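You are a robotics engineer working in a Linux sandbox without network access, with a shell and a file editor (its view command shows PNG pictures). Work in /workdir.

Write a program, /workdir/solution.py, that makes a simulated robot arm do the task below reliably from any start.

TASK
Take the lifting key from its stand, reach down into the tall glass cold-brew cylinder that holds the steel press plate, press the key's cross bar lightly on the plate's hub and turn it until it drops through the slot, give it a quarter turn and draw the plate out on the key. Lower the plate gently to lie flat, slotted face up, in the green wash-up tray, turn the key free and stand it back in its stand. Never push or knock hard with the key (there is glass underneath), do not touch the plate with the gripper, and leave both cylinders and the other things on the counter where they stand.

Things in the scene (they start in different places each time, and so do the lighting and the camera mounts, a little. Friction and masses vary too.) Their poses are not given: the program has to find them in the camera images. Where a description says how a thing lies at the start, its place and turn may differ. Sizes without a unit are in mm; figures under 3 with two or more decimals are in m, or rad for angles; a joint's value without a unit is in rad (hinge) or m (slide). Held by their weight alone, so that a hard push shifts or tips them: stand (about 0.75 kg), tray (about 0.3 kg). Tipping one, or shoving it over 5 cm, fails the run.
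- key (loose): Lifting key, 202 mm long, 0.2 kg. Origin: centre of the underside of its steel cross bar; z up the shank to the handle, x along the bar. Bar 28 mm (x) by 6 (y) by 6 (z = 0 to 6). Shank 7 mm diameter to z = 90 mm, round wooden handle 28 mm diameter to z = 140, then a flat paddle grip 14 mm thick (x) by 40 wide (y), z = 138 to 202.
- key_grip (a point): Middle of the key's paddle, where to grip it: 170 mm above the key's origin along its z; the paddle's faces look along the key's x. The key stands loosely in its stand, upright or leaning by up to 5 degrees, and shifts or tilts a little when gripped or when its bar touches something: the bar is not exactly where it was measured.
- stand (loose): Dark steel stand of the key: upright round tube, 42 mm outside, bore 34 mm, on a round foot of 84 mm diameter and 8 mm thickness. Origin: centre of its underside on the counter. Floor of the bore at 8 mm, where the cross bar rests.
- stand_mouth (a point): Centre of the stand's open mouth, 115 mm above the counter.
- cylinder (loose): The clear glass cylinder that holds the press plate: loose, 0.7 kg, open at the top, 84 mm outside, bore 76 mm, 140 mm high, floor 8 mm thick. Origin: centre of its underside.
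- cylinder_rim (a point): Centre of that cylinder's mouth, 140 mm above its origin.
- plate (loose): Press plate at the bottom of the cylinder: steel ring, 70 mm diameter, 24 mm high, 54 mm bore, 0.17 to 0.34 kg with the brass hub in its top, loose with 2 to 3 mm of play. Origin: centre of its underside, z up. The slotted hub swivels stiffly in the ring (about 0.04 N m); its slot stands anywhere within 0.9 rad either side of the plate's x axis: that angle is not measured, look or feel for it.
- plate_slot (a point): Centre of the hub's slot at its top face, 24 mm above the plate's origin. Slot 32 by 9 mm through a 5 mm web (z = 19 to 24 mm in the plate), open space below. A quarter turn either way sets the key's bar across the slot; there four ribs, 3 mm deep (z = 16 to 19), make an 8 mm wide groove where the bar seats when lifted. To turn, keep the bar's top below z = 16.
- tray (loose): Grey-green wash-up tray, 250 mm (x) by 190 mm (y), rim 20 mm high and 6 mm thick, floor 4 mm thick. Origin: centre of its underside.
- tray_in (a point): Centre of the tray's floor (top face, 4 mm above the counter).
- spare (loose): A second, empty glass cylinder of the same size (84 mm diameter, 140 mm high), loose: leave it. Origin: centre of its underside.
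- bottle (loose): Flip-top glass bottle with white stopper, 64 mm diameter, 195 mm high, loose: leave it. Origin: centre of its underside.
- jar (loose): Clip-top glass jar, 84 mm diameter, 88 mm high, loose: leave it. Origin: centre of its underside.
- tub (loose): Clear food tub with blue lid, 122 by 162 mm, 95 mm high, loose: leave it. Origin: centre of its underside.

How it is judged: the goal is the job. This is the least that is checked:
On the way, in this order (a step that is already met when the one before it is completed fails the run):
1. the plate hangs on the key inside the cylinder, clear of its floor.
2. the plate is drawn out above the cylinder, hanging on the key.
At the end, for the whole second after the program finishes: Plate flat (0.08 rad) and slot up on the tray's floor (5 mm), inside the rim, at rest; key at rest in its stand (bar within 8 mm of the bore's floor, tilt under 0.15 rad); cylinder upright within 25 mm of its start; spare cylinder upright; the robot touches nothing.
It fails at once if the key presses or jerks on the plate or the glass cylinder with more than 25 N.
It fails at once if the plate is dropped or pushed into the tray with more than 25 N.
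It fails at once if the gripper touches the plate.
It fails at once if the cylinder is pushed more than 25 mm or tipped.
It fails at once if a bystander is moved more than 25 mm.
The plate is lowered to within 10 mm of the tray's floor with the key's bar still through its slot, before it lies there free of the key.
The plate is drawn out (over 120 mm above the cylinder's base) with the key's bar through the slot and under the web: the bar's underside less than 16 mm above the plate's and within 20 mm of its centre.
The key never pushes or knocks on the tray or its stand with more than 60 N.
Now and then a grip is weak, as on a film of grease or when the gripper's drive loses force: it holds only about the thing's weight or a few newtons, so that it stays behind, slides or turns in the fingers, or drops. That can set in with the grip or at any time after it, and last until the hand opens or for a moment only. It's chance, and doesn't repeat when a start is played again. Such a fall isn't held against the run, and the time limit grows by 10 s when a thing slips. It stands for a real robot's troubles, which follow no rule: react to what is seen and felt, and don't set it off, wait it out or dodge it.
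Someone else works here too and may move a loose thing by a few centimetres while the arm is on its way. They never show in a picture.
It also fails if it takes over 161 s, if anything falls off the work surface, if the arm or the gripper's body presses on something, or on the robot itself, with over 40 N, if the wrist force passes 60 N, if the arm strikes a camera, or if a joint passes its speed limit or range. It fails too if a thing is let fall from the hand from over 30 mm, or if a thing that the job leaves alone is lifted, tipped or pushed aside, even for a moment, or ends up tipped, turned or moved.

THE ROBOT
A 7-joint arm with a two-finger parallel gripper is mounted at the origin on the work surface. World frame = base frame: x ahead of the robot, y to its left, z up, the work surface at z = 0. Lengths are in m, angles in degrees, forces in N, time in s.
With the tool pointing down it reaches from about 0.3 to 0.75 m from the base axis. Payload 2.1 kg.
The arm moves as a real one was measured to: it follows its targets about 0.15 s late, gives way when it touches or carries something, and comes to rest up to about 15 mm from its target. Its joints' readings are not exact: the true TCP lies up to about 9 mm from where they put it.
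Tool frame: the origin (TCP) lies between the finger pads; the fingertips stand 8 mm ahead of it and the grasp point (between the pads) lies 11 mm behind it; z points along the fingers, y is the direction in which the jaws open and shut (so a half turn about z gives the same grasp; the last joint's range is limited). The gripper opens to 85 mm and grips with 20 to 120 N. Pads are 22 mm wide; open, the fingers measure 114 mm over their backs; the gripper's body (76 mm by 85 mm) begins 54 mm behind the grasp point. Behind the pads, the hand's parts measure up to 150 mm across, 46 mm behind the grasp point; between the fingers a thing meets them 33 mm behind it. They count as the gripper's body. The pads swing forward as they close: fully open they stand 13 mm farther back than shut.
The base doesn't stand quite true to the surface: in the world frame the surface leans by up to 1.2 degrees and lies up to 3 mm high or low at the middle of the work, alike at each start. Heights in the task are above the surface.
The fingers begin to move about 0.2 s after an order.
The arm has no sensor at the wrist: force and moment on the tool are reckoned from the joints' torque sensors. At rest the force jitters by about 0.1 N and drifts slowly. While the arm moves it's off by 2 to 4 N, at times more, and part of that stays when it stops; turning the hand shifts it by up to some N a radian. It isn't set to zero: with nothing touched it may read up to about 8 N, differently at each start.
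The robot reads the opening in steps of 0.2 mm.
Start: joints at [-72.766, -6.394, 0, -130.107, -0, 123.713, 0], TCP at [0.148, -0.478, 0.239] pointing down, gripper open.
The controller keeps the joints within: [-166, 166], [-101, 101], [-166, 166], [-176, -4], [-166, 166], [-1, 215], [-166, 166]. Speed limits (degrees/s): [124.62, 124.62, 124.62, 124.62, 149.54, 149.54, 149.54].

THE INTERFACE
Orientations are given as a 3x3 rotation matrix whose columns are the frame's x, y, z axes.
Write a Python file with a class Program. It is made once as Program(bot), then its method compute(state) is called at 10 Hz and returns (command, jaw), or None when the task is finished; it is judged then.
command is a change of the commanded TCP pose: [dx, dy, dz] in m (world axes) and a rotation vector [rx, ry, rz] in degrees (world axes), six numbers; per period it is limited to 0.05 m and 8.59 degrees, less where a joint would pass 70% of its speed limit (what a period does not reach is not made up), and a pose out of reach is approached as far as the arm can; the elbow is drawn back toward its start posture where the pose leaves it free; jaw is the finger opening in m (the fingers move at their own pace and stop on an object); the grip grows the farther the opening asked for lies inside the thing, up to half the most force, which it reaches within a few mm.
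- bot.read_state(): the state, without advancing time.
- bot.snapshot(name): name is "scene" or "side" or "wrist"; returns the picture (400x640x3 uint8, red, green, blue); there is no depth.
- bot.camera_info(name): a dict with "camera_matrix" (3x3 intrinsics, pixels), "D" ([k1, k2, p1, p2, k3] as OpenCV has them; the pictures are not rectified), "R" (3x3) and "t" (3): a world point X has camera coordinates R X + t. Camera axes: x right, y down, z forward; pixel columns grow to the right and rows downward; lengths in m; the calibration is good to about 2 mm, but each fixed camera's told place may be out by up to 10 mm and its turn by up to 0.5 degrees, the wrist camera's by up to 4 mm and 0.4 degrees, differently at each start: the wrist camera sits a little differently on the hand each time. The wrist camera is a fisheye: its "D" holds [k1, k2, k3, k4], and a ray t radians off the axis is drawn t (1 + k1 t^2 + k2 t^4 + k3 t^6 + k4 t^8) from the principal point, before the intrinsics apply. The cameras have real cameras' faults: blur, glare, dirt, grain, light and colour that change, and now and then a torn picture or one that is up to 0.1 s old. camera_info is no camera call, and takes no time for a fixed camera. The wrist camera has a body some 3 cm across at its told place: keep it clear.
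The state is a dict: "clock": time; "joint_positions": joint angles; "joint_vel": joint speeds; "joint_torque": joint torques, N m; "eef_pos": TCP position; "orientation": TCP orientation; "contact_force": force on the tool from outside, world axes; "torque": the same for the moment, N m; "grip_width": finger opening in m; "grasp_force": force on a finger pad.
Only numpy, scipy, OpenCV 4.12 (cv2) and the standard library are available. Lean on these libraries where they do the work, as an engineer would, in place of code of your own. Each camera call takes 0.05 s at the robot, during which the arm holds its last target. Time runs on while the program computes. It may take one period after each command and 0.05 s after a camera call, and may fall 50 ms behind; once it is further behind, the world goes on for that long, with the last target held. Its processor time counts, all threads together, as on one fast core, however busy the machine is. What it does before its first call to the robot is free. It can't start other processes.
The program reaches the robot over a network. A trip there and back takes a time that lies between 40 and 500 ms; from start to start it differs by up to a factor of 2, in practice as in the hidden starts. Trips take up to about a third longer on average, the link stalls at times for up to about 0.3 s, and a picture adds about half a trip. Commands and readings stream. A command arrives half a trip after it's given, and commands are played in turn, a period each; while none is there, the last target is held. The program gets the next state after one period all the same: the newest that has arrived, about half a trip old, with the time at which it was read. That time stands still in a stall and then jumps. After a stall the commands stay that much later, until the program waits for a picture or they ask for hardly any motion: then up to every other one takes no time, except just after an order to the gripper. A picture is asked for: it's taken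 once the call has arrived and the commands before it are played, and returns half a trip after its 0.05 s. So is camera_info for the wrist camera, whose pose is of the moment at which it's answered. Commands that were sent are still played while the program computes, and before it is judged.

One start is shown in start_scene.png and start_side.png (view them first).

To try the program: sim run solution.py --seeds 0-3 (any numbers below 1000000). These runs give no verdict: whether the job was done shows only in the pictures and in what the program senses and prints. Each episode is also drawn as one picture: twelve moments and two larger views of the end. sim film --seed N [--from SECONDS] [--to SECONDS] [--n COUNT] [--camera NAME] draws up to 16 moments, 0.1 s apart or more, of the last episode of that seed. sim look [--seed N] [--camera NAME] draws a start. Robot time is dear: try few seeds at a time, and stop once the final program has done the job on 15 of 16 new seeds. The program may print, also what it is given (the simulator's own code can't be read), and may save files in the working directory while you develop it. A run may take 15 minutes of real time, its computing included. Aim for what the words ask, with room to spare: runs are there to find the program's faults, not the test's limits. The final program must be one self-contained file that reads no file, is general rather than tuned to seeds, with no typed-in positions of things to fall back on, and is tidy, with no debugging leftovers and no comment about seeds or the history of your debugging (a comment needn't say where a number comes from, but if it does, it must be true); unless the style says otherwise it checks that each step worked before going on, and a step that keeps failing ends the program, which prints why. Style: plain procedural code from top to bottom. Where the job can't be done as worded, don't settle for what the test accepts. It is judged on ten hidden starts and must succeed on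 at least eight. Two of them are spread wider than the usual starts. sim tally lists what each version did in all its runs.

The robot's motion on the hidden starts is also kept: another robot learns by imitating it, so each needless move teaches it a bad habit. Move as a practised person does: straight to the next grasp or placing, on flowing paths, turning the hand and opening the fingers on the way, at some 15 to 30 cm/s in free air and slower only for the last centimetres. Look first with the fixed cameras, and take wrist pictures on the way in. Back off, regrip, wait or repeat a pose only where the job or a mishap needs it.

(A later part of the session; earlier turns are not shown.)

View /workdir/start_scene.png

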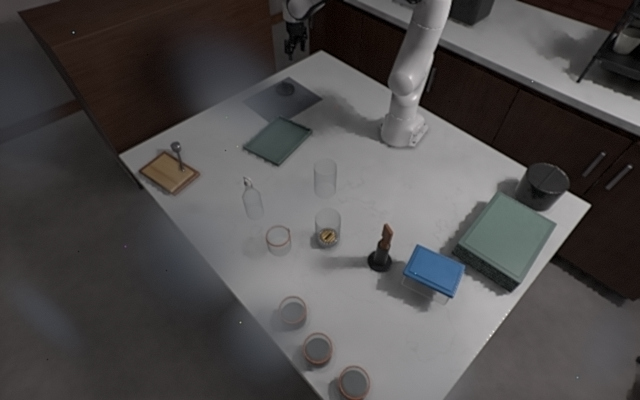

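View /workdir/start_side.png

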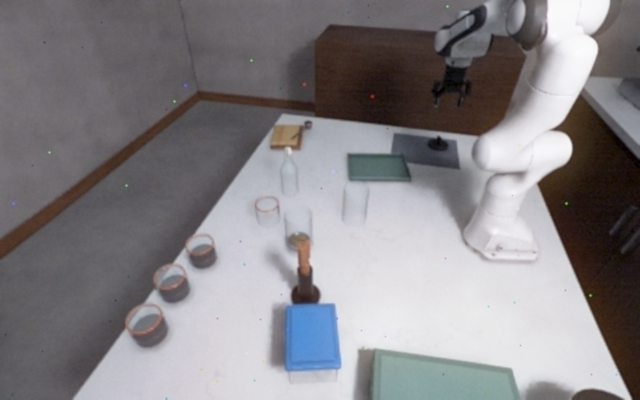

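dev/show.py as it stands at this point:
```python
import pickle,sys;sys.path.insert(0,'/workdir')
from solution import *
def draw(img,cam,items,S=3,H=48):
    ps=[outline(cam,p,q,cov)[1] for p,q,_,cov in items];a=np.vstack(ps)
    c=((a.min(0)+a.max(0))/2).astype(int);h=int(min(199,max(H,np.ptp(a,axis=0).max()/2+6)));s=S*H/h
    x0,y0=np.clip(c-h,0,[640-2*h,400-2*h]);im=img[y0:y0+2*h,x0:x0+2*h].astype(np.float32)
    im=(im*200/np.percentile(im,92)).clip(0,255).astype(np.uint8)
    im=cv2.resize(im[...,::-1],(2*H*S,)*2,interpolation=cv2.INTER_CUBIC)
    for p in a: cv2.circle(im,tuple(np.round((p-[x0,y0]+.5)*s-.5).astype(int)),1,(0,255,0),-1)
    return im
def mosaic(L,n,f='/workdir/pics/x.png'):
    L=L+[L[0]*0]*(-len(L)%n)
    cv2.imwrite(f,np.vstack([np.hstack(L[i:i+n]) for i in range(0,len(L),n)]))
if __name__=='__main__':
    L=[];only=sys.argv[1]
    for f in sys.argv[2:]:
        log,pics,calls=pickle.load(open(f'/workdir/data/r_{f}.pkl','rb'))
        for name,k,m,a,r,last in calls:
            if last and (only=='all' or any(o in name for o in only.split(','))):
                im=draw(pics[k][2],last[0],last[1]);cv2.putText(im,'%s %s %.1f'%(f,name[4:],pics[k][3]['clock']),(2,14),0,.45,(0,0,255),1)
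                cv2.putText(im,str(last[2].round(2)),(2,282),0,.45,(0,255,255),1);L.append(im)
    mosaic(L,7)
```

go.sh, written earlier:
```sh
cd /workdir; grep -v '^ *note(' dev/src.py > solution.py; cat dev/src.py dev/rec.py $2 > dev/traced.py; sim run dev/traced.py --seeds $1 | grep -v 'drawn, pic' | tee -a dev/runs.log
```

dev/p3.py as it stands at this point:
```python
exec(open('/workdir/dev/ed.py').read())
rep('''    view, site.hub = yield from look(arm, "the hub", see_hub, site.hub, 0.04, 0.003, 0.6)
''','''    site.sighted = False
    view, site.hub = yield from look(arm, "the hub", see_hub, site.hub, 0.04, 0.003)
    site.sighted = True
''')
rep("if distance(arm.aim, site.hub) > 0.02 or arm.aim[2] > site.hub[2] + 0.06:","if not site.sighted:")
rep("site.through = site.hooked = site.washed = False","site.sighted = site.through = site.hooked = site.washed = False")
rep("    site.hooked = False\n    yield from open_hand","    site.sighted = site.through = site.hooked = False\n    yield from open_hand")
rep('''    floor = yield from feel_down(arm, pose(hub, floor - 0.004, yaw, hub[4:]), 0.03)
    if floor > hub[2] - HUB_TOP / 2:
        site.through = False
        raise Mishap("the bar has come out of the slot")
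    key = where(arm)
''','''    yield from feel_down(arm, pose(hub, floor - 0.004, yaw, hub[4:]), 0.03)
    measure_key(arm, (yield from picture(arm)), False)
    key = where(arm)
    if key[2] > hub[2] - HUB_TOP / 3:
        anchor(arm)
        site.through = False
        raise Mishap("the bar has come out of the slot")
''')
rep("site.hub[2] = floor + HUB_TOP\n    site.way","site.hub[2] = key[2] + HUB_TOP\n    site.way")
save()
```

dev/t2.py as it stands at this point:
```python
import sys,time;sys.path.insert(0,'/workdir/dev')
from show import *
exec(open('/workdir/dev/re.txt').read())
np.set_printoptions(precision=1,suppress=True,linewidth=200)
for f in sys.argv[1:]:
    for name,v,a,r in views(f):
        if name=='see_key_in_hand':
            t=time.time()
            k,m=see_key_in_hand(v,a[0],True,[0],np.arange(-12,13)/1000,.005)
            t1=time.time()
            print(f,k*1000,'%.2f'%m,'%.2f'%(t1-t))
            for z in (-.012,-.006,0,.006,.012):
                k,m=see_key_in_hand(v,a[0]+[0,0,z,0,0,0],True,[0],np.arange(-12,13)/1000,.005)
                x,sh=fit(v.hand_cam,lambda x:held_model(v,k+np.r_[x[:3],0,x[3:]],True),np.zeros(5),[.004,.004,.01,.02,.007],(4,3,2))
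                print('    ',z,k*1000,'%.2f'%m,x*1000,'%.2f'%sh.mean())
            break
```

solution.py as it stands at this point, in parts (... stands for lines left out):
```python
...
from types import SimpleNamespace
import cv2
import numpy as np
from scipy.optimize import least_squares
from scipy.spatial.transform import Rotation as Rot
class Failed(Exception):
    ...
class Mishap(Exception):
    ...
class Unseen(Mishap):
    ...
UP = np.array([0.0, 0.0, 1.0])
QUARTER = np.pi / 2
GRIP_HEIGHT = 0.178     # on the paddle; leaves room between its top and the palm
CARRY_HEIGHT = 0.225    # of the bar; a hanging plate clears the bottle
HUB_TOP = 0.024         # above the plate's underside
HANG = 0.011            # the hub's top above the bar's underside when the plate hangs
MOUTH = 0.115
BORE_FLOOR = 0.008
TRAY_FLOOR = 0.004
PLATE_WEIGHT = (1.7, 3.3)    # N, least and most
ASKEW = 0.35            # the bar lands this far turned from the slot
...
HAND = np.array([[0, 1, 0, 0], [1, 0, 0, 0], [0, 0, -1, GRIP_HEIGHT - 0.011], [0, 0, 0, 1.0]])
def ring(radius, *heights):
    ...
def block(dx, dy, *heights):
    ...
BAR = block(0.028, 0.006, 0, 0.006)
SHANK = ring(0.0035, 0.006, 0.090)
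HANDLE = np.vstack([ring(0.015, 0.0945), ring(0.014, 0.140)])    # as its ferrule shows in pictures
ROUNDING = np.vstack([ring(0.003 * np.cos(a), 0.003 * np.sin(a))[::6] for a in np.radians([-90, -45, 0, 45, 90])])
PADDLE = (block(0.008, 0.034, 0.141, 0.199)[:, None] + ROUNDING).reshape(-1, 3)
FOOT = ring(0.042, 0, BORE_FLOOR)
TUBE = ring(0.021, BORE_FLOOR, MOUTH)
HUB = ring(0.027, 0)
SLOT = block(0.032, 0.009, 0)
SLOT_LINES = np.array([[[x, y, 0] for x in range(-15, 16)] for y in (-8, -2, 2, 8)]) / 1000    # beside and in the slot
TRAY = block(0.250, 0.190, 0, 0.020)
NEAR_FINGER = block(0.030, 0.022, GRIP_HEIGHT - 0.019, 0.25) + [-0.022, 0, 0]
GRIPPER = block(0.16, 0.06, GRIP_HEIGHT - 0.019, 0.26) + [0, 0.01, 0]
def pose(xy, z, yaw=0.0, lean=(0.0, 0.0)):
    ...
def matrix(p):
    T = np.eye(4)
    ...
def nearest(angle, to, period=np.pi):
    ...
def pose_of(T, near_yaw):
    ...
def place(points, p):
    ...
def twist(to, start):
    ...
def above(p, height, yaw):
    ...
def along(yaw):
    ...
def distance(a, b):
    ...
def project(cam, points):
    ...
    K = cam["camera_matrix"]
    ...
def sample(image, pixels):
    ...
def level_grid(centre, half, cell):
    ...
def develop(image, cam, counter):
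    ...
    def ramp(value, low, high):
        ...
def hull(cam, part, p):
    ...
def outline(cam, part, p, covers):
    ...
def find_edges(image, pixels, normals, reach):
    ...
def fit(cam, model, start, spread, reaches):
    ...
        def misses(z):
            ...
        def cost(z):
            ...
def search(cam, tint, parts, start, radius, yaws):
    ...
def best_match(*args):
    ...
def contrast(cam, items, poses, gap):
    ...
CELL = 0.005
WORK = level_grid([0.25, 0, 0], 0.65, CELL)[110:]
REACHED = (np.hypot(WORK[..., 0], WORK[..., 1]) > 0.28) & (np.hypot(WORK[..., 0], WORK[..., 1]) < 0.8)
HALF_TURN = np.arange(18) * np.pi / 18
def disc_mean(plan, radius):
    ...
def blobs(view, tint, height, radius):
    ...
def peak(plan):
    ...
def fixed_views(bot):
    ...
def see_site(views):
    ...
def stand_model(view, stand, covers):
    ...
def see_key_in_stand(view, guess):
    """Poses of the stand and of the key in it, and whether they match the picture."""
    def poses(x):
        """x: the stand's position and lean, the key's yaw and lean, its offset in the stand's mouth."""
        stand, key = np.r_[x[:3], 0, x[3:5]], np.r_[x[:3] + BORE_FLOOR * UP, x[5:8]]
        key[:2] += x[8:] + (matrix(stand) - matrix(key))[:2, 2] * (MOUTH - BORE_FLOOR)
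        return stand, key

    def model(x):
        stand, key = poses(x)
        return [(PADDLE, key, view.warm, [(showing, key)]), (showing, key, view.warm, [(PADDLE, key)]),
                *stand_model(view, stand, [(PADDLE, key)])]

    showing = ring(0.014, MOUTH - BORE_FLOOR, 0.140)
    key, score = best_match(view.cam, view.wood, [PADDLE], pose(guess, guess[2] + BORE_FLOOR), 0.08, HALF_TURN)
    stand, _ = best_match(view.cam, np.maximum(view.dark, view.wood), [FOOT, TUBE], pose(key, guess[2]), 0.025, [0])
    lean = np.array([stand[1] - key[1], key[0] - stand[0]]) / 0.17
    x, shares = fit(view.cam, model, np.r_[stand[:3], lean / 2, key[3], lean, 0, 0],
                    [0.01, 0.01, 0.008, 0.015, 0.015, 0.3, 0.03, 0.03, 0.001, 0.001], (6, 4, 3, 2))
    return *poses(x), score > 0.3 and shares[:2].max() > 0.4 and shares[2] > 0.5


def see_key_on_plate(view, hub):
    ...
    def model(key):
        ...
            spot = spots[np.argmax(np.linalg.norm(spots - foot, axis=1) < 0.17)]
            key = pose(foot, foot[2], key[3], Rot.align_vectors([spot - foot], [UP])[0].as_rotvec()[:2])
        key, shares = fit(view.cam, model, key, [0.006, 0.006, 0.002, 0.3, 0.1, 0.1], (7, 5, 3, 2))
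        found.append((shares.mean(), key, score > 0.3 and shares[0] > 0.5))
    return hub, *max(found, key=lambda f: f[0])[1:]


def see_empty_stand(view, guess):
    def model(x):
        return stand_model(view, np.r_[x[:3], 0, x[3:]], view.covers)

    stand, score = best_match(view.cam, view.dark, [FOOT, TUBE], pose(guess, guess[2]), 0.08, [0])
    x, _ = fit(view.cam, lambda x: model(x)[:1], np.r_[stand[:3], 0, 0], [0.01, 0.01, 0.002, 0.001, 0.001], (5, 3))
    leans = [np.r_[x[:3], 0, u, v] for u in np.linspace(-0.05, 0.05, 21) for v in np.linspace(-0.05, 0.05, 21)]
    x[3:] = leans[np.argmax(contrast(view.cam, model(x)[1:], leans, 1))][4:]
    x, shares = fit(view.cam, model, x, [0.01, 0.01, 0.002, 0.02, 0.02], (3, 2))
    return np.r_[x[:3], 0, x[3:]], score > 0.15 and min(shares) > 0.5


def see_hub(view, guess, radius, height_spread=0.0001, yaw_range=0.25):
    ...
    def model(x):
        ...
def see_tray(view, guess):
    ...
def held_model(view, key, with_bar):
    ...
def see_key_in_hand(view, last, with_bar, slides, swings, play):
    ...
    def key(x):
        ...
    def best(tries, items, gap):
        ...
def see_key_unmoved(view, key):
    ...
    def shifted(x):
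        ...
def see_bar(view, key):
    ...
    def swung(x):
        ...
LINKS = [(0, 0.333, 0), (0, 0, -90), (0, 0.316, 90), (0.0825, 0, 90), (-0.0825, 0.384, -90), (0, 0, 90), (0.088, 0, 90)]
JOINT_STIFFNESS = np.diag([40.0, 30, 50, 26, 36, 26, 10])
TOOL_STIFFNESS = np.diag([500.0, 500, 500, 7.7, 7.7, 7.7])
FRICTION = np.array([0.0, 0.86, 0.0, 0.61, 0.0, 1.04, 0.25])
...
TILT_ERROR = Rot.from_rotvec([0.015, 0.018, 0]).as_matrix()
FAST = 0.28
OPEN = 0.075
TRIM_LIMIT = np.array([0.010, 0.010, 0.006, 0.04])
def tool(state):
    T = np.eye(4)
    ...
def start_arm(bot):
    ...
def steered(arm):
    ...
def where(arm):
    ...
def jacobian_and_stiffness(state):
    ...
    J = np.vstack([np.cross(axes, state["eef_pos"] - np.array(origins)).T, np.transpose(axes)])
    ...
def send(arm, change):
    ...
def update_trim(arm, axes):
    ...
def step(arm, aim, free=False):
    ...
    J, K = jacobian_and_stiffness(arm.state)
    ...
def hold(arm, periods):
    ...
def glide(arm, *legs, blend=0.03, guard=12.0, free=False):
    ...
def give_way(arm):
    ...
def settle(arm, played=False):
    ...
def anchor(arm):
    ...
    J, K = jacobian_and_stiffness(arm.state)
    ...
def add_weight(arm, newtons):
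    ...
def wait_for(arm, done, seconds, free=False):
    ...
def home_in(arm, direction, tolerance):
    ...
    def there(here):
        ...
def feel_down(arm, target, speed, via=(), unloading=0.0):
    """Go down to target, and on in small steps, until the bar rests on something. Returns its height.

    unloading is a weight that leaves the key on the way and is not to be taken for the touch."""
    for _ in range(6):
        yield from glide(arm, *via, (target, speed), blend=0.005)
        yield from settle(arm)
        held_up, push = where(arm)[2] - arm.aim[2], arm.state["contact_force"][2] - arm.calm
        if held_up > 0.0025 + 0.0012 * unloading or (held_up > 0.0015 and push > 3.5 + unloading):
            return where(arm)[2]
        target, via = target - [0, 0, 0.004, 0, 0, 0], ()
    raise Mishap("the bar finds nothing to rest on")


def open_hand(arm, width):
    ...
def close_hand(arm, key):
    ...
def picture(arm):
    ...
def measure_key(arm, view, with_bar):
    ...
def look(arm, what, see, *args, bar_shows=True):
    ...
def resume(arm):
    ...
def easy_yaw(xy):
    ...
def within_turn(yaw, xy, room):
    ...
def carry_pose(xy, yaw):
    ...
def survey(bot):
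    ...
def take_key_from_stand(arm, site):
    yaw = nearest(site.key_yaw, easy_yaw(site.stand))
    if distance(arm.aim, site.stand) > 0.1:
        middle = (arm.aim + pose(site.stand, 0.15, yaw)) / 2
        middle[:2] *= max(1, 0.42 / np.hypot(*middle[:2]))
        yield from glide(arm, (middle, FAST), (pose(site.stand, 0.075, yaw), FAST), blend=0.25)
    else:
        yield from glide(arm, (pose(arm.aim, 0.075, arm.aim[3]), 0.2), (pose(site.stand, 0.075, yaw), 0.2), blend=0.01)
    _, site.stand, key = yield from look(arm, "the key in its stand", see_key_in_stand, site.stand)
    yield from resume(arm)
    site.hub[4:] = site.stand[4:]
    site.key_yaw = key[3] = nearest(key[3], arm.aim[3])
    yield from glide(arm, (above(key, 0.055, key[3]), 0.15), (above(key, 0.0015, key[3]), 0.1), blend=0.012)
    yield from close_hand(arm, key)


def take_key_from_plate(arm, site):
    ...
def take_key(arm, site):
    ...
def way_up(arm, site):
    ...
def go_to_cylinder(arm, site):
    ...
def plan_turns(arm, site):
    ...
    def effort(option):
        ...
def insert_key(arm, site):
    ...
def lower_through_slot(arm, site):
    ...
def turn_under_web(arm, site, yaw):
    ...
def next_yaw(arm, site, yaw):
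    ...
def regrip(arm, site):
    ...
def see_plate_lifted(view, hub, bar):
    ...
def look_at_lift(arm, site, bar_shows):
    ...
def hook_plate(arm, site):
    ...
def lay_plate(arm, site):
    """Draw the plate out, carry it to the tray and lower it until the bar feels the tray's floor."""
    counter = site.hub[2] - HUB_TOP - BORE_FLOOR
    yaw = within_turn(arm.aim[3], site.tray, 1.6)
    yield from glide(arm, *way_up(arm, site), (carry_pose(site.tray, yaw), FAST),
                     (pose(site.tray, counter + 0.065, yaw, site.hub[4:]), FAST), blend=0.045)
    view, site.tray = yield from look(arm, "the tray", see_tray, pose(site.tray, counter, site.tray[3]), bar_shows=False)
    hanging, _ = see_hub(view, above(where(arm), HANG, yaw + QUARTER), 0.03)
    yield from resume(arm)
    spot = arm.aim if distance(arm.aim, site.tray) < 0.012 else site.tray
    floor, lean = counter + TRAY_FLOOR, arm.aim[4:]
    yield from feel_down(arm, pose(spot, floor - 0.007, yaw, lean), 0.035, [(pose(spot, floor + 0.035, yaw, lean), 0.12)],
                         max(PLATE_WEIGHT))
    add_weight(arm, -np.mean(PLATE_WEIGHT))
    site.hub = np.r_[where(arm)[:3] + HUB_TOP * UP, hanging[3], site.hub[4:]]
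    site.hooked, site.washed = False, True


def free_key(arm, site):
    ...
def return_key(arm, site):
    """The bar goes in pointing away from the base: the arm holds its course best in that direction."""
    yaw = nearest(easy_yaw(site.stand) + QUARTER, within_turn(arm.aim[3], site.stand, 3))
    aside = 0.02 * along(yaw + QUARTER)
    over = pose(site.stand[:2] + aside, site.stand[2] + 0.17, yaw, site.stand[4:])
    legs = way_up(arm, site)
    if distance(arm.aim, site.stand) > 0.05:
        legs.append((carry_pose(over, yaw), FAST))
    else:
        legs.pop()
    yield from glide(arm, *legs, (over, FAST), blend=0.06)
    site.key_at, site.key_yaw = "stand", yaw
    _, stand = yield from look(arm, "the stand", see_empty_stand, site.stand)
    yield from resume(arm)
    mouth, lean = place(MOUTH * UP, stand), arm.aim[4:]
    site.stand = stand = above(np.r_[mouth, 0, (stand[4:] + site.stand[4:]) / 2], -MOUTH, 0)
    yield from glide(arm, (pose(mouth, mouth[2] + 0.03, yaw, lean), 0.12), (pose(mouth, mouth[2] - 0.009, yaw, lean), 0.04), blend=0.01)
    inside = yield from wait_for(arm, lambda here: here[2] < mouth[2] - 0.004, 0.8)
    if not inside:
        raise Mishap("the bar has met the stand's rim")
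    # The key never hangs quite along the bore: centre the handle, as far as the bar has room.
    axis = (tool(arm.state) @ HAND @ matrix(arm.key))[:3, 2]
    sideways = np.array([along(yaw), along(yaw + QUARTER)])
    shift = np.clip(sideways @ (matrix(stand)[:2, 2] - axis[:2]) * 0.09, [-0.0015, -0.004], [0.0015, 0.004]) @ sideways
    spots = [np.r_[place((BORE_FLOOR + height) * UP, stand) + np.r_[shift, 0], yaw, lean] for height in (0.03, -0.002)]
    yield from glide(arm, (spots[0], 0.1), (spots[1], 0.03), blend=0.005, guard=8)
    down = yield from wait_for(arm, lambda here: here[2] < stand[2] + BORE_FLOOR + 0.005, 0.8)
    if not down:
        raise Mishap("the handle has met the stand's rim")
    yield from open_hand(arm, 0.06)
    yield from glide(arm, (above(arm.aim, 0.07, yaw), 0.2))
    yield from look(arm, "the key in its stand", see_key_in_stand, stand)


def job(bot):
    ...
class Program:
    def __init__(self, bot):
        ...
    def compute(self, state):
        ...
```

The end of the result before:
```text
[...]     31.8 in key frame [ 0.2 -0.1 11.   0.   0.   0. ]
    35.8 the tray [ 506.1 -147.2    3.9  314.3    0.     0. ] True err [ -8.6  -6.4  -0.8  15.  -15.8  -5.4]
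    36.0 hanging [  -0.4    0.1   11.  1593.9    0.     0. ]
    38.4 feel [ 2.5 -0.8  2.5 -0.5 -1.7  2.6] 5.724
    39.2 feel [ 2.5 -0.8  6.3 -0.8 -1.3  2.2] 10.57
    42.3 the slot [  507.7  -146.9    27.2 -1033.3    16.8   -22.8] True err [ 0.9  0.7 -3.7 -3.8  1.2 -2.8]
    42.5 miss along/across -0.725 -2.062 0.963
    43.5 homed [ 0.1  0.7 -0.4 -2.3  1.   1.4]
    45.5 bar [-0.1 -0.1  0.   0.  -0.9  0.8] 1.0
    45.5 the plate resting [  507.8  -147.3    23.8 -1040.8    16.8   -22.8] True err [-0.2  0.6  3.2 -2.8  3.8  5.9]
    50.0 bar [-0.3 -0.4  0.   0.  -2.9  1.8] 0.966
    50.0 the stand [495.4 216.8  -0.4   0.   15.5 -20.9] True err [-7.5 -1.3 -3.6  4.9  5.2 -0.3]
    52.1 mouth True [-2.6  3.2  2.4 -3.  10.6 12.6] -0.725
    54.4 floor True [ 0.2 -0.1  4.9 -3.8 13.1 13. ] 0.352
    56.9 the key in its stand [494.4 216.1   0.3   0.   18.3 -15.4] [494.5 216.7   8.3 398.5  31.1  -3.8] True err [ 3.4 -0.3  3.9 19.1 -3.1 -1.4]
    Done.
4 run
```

```bash
cd /workdir && cat > dev/p4.py <<'E'
exec(open('/workdir/dev/ed.py').read())
rep('''see_key_in_stand, site.stand)
    yield from resume(arm)
''','''see_key_in_stand, site.stand)
    overshoot = (where(arm) - arm.aim)[:2]
    yield from resume(arm)
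    arm.trim[:2] = 0.7 * overshoot    # most of it fades as the elbow settles after the long swing
''')
rep("pose(spot, floor - 0.007, yaw, lean), 0.035","pose(spot, floor - 0.009, yaw, lean), 0.035")
rep("0.0025 + 0.0012 * unloading","0.0025 + 0.0007 * unloading")
save()
E
python3 dev/p4.py; OMP_NUM_THREADS=1 python3 dev/show.py in_stand 408 26695 405 415
cat > dev/inj.py <<'E'

import json as _js
def _pick():
    L=_js.load(open('/workdir/dev/scen.json'))
    for i,sc in enumerate(L):
        try: _os.close(_os.open('/workdir/dev/lock_%d'%i,_os.O_CREAT|_os.O_EXCL));return sc
        except FileExistsError: pass
_P2=Program
class Program:
    def __init__(s,bot):
        s.p=_P2(bot);s.fn,s.nth,s.delay,s.dur,s.jaw=_pick();s.n=None;print('SCENARIO',s.fn,s.nth,s.delay,s.dur,s.jaw)
        f=globals()[s.fn]
        def g(*a,**k):
            s.nth-=1
            if s.nth==0: s.n=0
            return f(*a,**k)
        globals()[s.fn]=g
    def compute(s,st):
        if s.n is not None and s.delay<=s.n<s.delay+s.dur+12 and st['grip_width']>0.009: st=dict(st,grasp_force=58.)
        r=s.p.compute(st)
        if s.n is not None and r is not None:
            s.n+=1
            if s.n==s.delay+1: print('inject at',st['clock'])
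            if s.delay<s.n<=s.delay+s.dur and r[1]==0: r=(r[0],s.jaw)
        return r
E
```

View /workdir/pics/x.png

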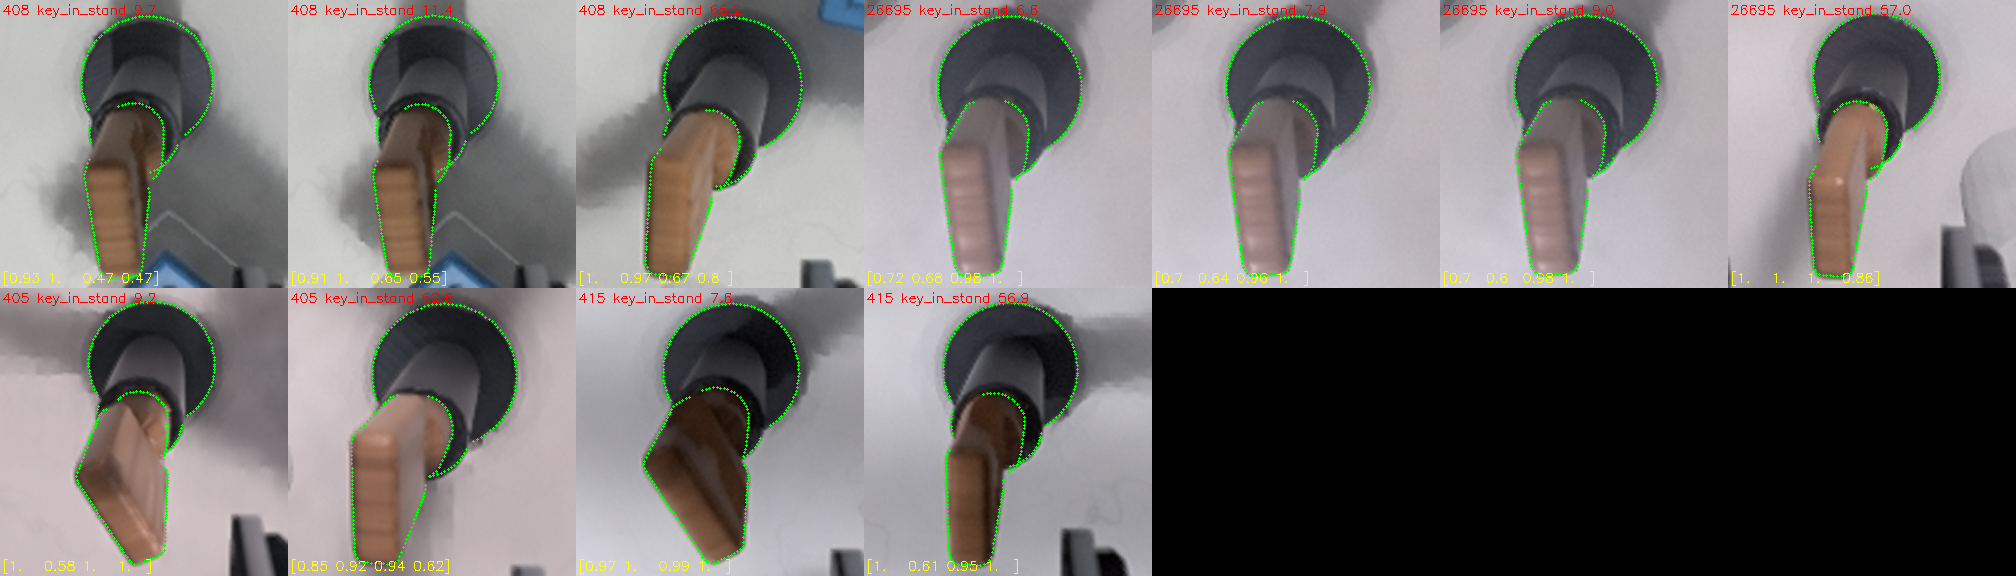

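```bash
cd /workdir && cat > dev/p5.py <<'E'
exec(open('/workdir/dev/ed.py').read())
rep("score > 0.3 and shares[:2].max() > 0.4 and shares[2] > 0.5","score > 0.1 and shares[0] > 0.45 and shares.mean() > 0.55")
save()
E
python3 dev/p5.py; grep -v '^ *note(' dev/src.py > solution.py; cat > dev/t3.py <<'E'
import sys,time;sys.path.insert(0,'/workdir/dev')
from show import *
import solution
exec(open('/workdir/dev/re.txt').read())
for f in sys.argv[1:]:
    for name,v,a,r in views(f):
        if name in('see_key_in_stand','see_empty_stand'):
            g=a[0];print(f,name,'%.1f'%v.t,'%.2f'%best_match(v.cam,v.wood,[PADDLE],pose(g,g[2]+BORE_FLOOR),.08,HALF_TURN)[1],see_key_in_stand(v,g)[2])
E
OMP_NUM_THREADS=1 python3 dev/t3.py 26698 26695 408
echo '[["go_to_cylinder",1,0,22,0.0155],["lay_plate",1,1,20,0.0155],["insert_key",1,11,20,0.0155],["free_key",1,40,200,0.0155]]' > dev/scen.json; rm -f dev/lock_*; bash dev/go.sh 9,10,11,12 dev/inj.py
```

```text
26698 see_key_in_stand 8.0 0.73 True
26698 see_key_in_stand 90.2 0.13 False
26698 see_key_in_stand 91.4 0.13 False
26698 see_key_in_stand 92.8 0.12 False
26695 see_key_in_stand 6.6 0.28 True
26695 see_key_in_stand 7.9 0.30 True
26695 see_key_in_stand 9.0 0.30 True
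26695 see_empty_stand 49.6 0.61 False
26695 see_key_in_stand 57.0 0.74 True
408 see_key_in_stand 9.7 0.79 True
408 see_key_in_stand 11.4 0.79 True
408 see_empty_stand 57.3 0.70 False
408 see_key_in_stand 65.2 0.74 True
seed 9: ran (87.29 s, 8.3 s of it while the program computed)
  peaks (forces smoothed over 0.04 s; joint_speed as a share of its limit): {'wrist_N': 4.8, 'joint_speed': 0.35}
  printed:
    /workdir/data/r_5637.pkl
    SCENARIO insert_key 1 11 20 0.0155
    7.5 the key in its stand [424.8  20.3  -2.7   0.    7.7 -10. ] [424.9  19.7   5.3  65.5   6.9 -11.8] True err [ 1.2  0.9 -3.3 -9.   9.1 -1.3]
    9.9 grip [-1.   1.7  0.4 -0.4  2.7  6.4] 0.013 58.198
    13.0 in hand [ -0.9  -2.6  -1.1   0.  -24.2  -3.2] 0.859
    13.0 the hub [ 524.9  -59.3   24.8 1147.7    7.7  -10. ] True err [-2.5  0.1 -1.6 -2.4  2.5 -2.5]
    inject at 14.3417
    16.6 in hand [ -4.6 -11.4  -1.6   0.  -85.3  43.8] 0.439
    16.6 slid? [ -2.8  -7.  -21.6   0.  -98.2  29.1] 0.512
    18.2 in hand [ -4.3 -11.5  -1.7   0.  -89.   40.3] 0.42
    18.2 slid? [ -2.8  -7.1 -21.6   0.  -99.3  28.2] 0.497
    20.5 in hand [ -4.5 -11.6  -1.6   0.  -89.5  42. ] 0.42
    20.5 slid? [ -2.9  -7.2 -20.3   0.  -94.9  29.3] 0.533
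    At 20.5 s: cannot make out the hub.
    At 21.3 s: the key has left the fingers.
    24.5 the key on the plate [  527.4   -57.7    24.8 -1993.9     7.7   -10. ] [ 525.2  -59.6   24.  1220.8   51.8  164.5] True err [ 1.8 -0.5  0.8 -0.4  3.1  2.3]
    28.9 grip [ -2.6  -0.9   0.2   0.5 -29.6   0.4] 0.013 58.294
    32.6 in hand [   2.3   -6.4   -0.3    0.  -100.7  -38.5] 0.655
    32.6 slid? [   1.9  -10.1   -4.9    0.  -153.1  -27.9] 0.674
    32.6 the hub [  527.4   -58.8    24.3 -1954.1     7.7   -10. ] True err [-13.    3.6  -5.1   1.   21.   80.1]
    35.8 bar [-0.6  0.6  0.   0.   4.2  3.7] 0.226
    35.8 in hand [  -2.   -13.3    0.1    0.  -172.4  -15.9] 0.63
    35.8 the hub [  531.9   -56.1    25.3 -1962.3     7.7   -10. ] True err [-0.7  5.8  1.6 -8.5 29.5 -2.2]
    37.7 feel [ 1.1  0.4  5.2  0.6 -1.9 -1.2] 6.097
    40.3 dropped False [  0.1  -3.4   5.7  11.8 -27.2  -8.9] 5.057
    43.4 dropped False [ -0.3   1.3   5.7  -8.9 -24.5  -4. ] 3.368
    At 43.4 s: the bar does not drop through the slot.
    45.8 bar [ 0.2  1.5  0.   0.   9.8 -1. ] 0.355
    45.8 in hand [  0.7  -3.3  -0.8   0.  -69.9 -44.5] 0.529
    45.8 the hub [  529.9   -53.2    27.6 -2013.1     7.7   -10. ] False err [-0.4  5.7  3.9 14.6  2.3  1. ]
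    46.9 bar [-0.   1.5  0.   0.  10.   0.3] 0.355
    46.9 in hand [  0.8  -3.2  -0.8   0.  -69.4 -46. ] 0.522
    46.9 the hub [  530.    -53.2    27.8 -2006.7     7.7   -10. ] False err [-0.4  5.7  3.9 14.   2.3  1. ]
    48.0 bar [-0.   1.5  0.   0.  10.1  0.3] 0.355
    48.0 in hand [  0.8  -3.   -0.8   0.  -67.1 -45.7] 0.54
    48.0 the hub [  529.9   -53.2    27.8 -2006.8     7.7   -10. ] False err [-0.4  5.6  3.9 14.   2.2  1. ]
    At 48.0 s: cannot make out the hub.
    50.9 bar [ 0.1  0.8  0.   0.   5.4 -0.9] 0.323
    50.9 in hand [  1.    0.1  -0.9   0.  -34.2 -46.6] 0.535
    50.9 the hub [  529.    -55.3    21.5 -2016.6     7.7   -10. ] True err [ -6.4  -2.1  -1.   -5.1 -10.1   2.3]
    53.4 bar [-0.3 -0.8  0.   0.  -5.2  2. ] 0.226
    53.4 in hand [  -2.6  -16.3    0.6    0.  -203.    -9.8] 0.54
    53.4 the hub [  530.9   -54.2    25.2 -1980.8     7.7   -10. ] True err [-0.7  2.   1.5 -1.7  5.9 -0.7]
    55.2 feel [ 0.5 -0.7  5.6 -5.   0.8 -3.5] 5.228
    57.6 dropped False [  0.2  -3.    6.1  17.3 -23.6 -12.4] 4.483
    60.9 dropped False [ -0.1   1.7   6.  -18.6 -19.9  -6.2] 3.101
    At 60.9 s: the bar does not drop through the slot.
    63.3 bar [ 0.   1.9  0.   0.  12.5 -0.2] 0.267
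    63.3 in hand [  -2.3  -18.3    1.     0.  -221.9  -13.5] 0.59
    63.3 the hub [  530.1   -53.1    28.2 -1999.1     7.7   -10. ] True err [-0.4  4.7  4.1 22.2  0.4 -1.1]
    65.3 feel [-0.   1.3  2.5 -1.   1.9 -1.9] 6.325
    67.9 dropped False [  1.3  -4.8   5.2   7.6 -21.3 -18.1] 4.542
    71.0 dropped False [ -0.8   2.3   4.8 -11.8 -18.8  -7.1] 3.435
    At 71.0 s: the bar does not drop through the slot.
    73.4 bar [ -0.3  -1.6   0.    0.  -10.4   2.2] 0.258
    73.4 in hand [  -2.6  -16.2    0.6    0.  -201.1  -10.6] 0.588
    73.4 the hub [  531.4   -55.2    27.5 -1986.6     7.7   -10. ] True err [-1.1  1.8  0.2 21.2 -4.1  1.1]
    75.2 feel [-0.7  2.5  3.1 -2.4  5.4 -2.7] 8.101
    77.8 dropped False [  1.8  -4.6   5.2   7.7 -17.2 -17.9] 8.479
    80.9 dropped False [ -0.9   2.4   4.9 -10.2 -15.   -7. ] 8.231
    At 80.9 s: the bar does not drop through the slot.
    83.4 bar [-0.2  1.   0.   0.   6.8  1.1] 0.258
    83.4 in hand [  0.5  -3.   -0.9   0.  -67.9 -43.8] 0.546
    83.4 the hub [  529.7   -53.9    27.9 -2011.7     7.7   -10. ] False err [-1.1  0.5  0.1 22.  -4.4  1.2]
    84.5 bar [-0.2  0.9  0.   0.   6.2  1.4] 0.29
    84.5 in hand [  0.4  -3.2  -0.9   0.  -69.6 -42. ] 0.556
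    84.5 the hub [  529.8   -54.     27.8 -1993.6     7.7   -10. ] False err [-1.1  0.5  0.1 21.8 -4.4  1.2]
    85.6 bar [-0.2  1.   0.   0.   6.6  1.4] 0.29
    85.6 in hand [  0.4  -3.1  -0.9   0.  -68.7 -42.6] 0.566
    85.6 the hub [  529.8   -54.     27.9 -2003.2     7.7   -10. ] False err [-1.1  0.5  0.1 21.7 -4.4  1.2]
    At 85.6 s: cannot make out the hub.
    Stopped: too many mishaps.
seed 10: ran (85.77 s, 7.92 s of it while the program computed)
  peaks (forces smoothed over 0.04 s; joint_speed as a share of its limit): {'wrist_N': 6.88, 'joint_speed': 0.41}
  printed:
    /workdir/data/r_5640.pkl
    SCENARIO go_to_cylinder 1 0 22 0.0155
    7.7 the key in its stand [513.2 170.5  -5.1   0.    6.9 -22.7] [510.5 167.    2.9 189.5 -25.9  -6.5] True err [ 0.2  3.2 -3.  -6.8 17.1  0.6]
    10.6 grip [-2.6  0.8  0.4 -0.2 -4.2  8.3] 0.013 58.171
    inject at 10.6083
    14.2 in hand [ -0.6  15.2  -0.1   0.  106.4  -8.6] 0.289
    14.2 slid? [  -3.7   -6.3  -17.7    0.  -165.7   29.4] 0.392
    At 15.0 s: the key has left the fingers.
    18.7 the key on the plate [501.5   1.6  32.    0.    6.9 -22.7] [ 505.8    2.3   32.1  182.6 -636.2 -126.9] False err [-0.1 -0.9 -1.8 -1.8 -7.1  2.9]
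    21.6 the key on the plate [501.5   1.6  32.    0.    6.9 -22.7] [ 507.2    3.3    8.1  338.7 -714.1 -131.4] False err [-0.1 -0.9 -1.8 -1.9 -7.1  2.9]
    24.5 the key on the plate [501.5   1.6  32.    0.    6.9 -22.7] [ 506.1    2.1   32.1  186.6 -640.1 -134. ] False err [-0.1 -0.9 -1.8 -2.  -7.1  2.9]
    At 24.5 s: cannot make out the key on the plate.
    28.6 the key in its stand [511.9 171.2  -3.    0.   17.7 -21.4] [511.8 174.4   5.  206.3  55.3 -21.3] True err [-0.5 -0.  -0.2 -0.2  6.7 -6.8]
    31.1 grip [-0.5  0.1  1.4  2.2 -8.3  3.7] 0.013 58.455
    34.5 in hand [ 0.7 -0.5 -0.8  0.  -4.8 10.3] 0.805
    34.5 the hub [501.2   2.8  20.6 324.   17.7 -21.4] True err [-3.3  0.8  1.5  5.8 30.7  7.6]
    39.9 bar [ 0.5  0.9  0.   0.   5.8 -3.6] 1.0
    39.9 the hub [  496.3    -5.1    21.5 -2747.4    17.7   -21.4] True err [ -0.7  -0.4  -1.7   6.  -15.7   6.7]
    41.6 feel [ 0.2  0.7  7.  -7.8  4.6 -0.9] 6.474
    43.1 dropped True [   0.5   -0.8    4.6 -134.7    6.8   -6. ] 0.645
    46.5 the slot [  502.3    -0.2    27.5 -2814.2    17.7   -21.4] True err [  2.4   0.9   0.8   4.2  10.  -14.2]
    46.8 miss along/across -3.481 -1.235 -95.075
    50.9 homed [ -0.    0.4   1.4 -11.5  -1.6   8. ]
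    53.3 the plate seated [  501.6    -0.6    44.1 -2805.7    10.3   -16.3] True err [ 0.3  0.3 -5.4  4.1 -1.8 12.7]
    53.4 in key frame [ 0.3 -1.1 11.   0.   0.   0. ]
    57.5 the tray [ 388.6 -180.3   -4.5 3032.     0.     0. ] True err [ -7.2  -3.9  -0.5  13.  -15.7 -12. ]
    57.6 hanging [  -1.2   -0.7   11.  1572.7    0.     0. ]
    60.2 feel [ 2.9 -1.2  5.6 -1.5  0.1  7.4] 9.94
    63.5 the slot [ 383.8 -184.4   20.1  374.9   17.7  -21.4] True err [-0.9 -0.4 -3.8  1.9  2.4 20.2]
    63.6 miss along/across -7.239 0.048 181.54
    64.9 homed [ 0.   0.7 -1.4 -8.2 -2.4 -5.4]
    67.0 bar [-0.1 -0.2  0.   0.  -1.3  0.8] 1.0
    67.0 the plate resting [ 382.7 -185.    17.3  298.1   17.7  -21.4] True err [ 0.7  1.2  3.2  4.   2.9 -6.6]
    71.4 bar [-0.3  0.5  0.   0.   3.3  1.8] 0.966
    71.4 the stand [509.8 165.   -2.3   0.  -24.5 -47. ] True err [-8.4  3.8 -4.  -4.9 11.1  2.5]
    74.0 mouth False [-0.1 -0.9  8.2 -7.6 -5.2  1.9] 8.177
    At 74.0 s: the bar has met the stand's rim.
    76.6 bar [ 0.2  0.3  0.   0.   2.1 -1.1] 0.724
    76.6 the stand [509.4 165.   -2.1   0.    5.3 -13.3] True err [ 3.5  2.8  3.2 19.4 -0.2  0.7]
    78.9 mouth True [-1.2 -0.3 -0.7 -3.8 -1.   3.7] -2.049
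    81.2 floor True [ 0.8  0.1  6.6  1.6 -0.3  6.1] 0.756
    84.0 the key in its stand [510.1 165.9  -2.9   0.  -10.7 -11.6] [511.5 165.1   5.1 308.1 -24.8 -26.5] True err [ 4.6 -1.   2.9  1.1 -7.5 -4.6]
    Done.
seed 11: ran (73.53 s, 7.76 s of it while the program computed)
  peaks (forces smoothed over 0.04 s; joint_speed as a share of its limit): {'wrist_N': 5.34, 'joint_speed': 0.4}
  printed:
    /workdir/data/r_5644.pkl
    SCENARIO lay_plate 1 1 20 0.0155
    8.4 the key in its stand [459.9 355.4  -3.5   0.    5.7  -7.5] [ 460.2  353.5    4.5 2871.2  -11.4   -7.4] True err [  5.7   7.   -4.   -6.3  27.3 -12.1]
    10.8 grip [ -4.   -3.    0.9  -8.6 -22.1  19.2] 0.013 58.059
    14.4 in hand [-0.9  8.1 -1.3  0.  32.2  1.4] 0.914
    14.4 the hub [  552.4   200.6    22.6 -1203.9     5.7    -7.5] True err [ -7.9   4.2   3.7   1.  -10.6 -16.2]
    17.2 bar [-0.3  1.2  0.   0.   7.9  2.2] 1.0
    17.2 the hub [  556.9   200.     25.9 -1229.5     5.7    -7.5] True err [ 2.6  1.2 -4.8  2.2  0.1  1.3]
    19.0 feel [-0.2  0.4  4.1  0.7  1.  -1.4] 4.727
    20.9 dropped True [ 1.7 -0.6  2.4 11.2 -1.8  2.3] 1.153
    24.5 the slot [  555.5   190.9    28.9 -1149.5     5.7    -7.5] True err [-2.3 -0.9 -0.4 -1.4 -1.2  8.3]
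    24.7 miss along/across 7.808 -1.564 94.087
    28.8 homed [ 0.4  0.8  0.5 -0.8  9.5  3.9]
    31.3 the plate askew [  555.1   188.4    49.6 -1220.7    19.9     2.3] True err [-1.7  0.1 -1.3 -1.7 15.3  0.2]
    31.4 in key frame [-0.2  2.7 11.   0.   0.   0. ]
    34.3 the slot [  556.3   189.8    28.9 -1295.8     5.7    -7.5] True err [ 2.2  0.4  4.8  4.8 15.9 -2.7]
    34.5 miss along/across 1.043 -1.724 81.342
    38.8 homed [-1.1 -0.7  1.3 -5.8 -2.5  7.6]
    41.3 the plate seated [  556.9   190.6    42.9 -1285.7    18.     11.4] True err [ 1.9  1.5 -8.  -4.2 -2.5 12. ]
    41.4 in key frame [ 1.6 -0.5 11.   0.   0.   0. ]
    inject at 41.6167
    At 44.5 s: the key has left the fingers.
    49.2 the key on the plate [  308.8  -339.2    24.9 -1295.8     5.7    -7.5] [ 308.3 -339.1   24.9  524.3  335.6  447.2] False err [ 5.6 -7.2 -4.1  0.8 -4.  -2.3]
    51.5 the key on the plate [  308.7  -339.2    24.9 -1295.8     5.7    -7.5] [ 306.7 -338.3    1.    39.7   34.5 -733.2] False err [ 5.6 -7.1 -3.9  0.8 -4.1 -2.6]
    53.3 the key on the plate [  308.7  -339.3    24.9 -1295.8     5.7    -7.5] [ 307.1 -341.2   25.   873.4  500.   974.6] False err [ 5.7 -7.2 -3.8  0.8 -4.1 -2.8]
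    At 53.3 s: cannot make out the key on the plate.
    59.0 the key in its stand [503.2 404.3  -6.7   0.   87.1  79.6] [ 495.2  411.6    1.3 2389.   156.9  155.5] False err [  0.8  10.    0.9 -10.7  38.   -3.3]
    60.4 the key in its stand [510.9 413.4 -10.7   0.   73.3  73.8] [ 503.2  420.6   -2.7 1690.9  141.8  146.2] False err [ 1.5  9.3  0.7 -9.8 35.8 -4.8]
    61.7 the key in its stand [508.7 412.5  -4.8   0.   51.1  56.1] [ 500.   422.     3.2 1407.2  137.9  133.1] False err [ 2.1  8.7  0.6 -9.1 33.9 -6.3]
    At 61.7 s: cannot make out the key in its stand.
    66.5 the key on the plate [  309.6  -338.3    24.9 -1295.8     5.7    -7.5] [ 308.7 -339.1   25.   -10.3  339.6   73.1] False err [-11.3  -1.2   7.4   7.8 -16.   24.5]
    69.0 the key on the plate [  309.6  -338.3    24.9 -1295.8     5.7    -7.5] [ 309.8 -338.7   24.9    4.2  166.2  266. ] False err [-11.8  -1.    7.4   7.8 -15.7  26.1]
    71.0 the key on the plate [  309.6  -338.4    24.9 -1295.8     5.7    -7.5] [ 309.  -340.1   25.    36.6  328.2  438.3] False err [-12.3  -0.9   7.4   7.7 -15.6  27.4]
    Stopped: the key stands neither in its stand nor on the plate.
seed 12: ran (52.33 s, 1.96 s of it while the program computed)
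  peaks (forces smoothed over 0.04 s; joint_speed as a share of its limit): {'wrist_N': 23.7, 'joint_speed': 0.38}
  printed:
    /workdir/data/r_5643.pkl
    SCENARIO free_key 1 40 200 0.0155
    7.7 the key in its stand [494.6 216.2  -0.5   0.   17.5 -23.5] [494.1 213.2   7.5 480.7  -1.6 -19.2] True err [-0.1  3.4 -3.1 -7.7 18.   2.1]
    10.8 grip [-0.1 -0.5  0.1 -3.  -5.2  7.7] 0.013 58.539
    14.0 in hand [ 0.   8.4 -0.1  0.  33.6  4.6] 0.926
    14.0 the hub [  631.3   107.3    26.9 -1051.4    17.5   -23.5] True err [ -6.7   7.6  -0.5   0.5 -21.1 -12.2]
    17.1 bar [ 0.3  0.2  0.   0.   1.4 -1.7] 0.964
    17.1 the hub [  631.5   107.8    28.3 -1065.5    17.5   -23.5] True err [ 0.1  0.3 -0.2  2.7  2.8 10.1]
    19.0 feel [ 0.9  0.2  6.3  0.8 -1.  -0.7] 5.438
    21.6 dropped False [-0.4 -0.8  5.5 -4.3 -0.7  0.9] 1.233
    24.7 dropped False [-1.1  0.6  5.3 -0.5  7.5  0.8] 0.093
    At 24.7 s: the bar does not drop through the slot.
    27.1 bar [-0.1  2.2  0.   0.  14.6  1. ] 0.714
    27.1 the hub [  630.6   107.1    30.3 -1039.     17.5   -23.5] True err [ 2.5  6.3  3.3 -3.4 34.8 -5.1]
    29.0 feel [-2.  -0.4  2.6  1.4 -0.3 -0.6] 5.08
    31.6 dropped False [  4.   -1.6   4.4   1.9 -10.2  -1.8] 3.711
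    33.3 dropped True [-8.3  1.5  2.1 -0.5 -9.2 -8. ] 2.008
    At 35.5 s: something is in the way.
    At 38.2 s: something is in the way.
    At 40.8 s: something is in the way.
    At 43.4 s: something is in the way.
    At 45.8 s: something is in the way.
    At 48.3 s: something is in the way.
    At 50.6 s: something is in the way.
    Stopped: too many mishaps.
4 run
```

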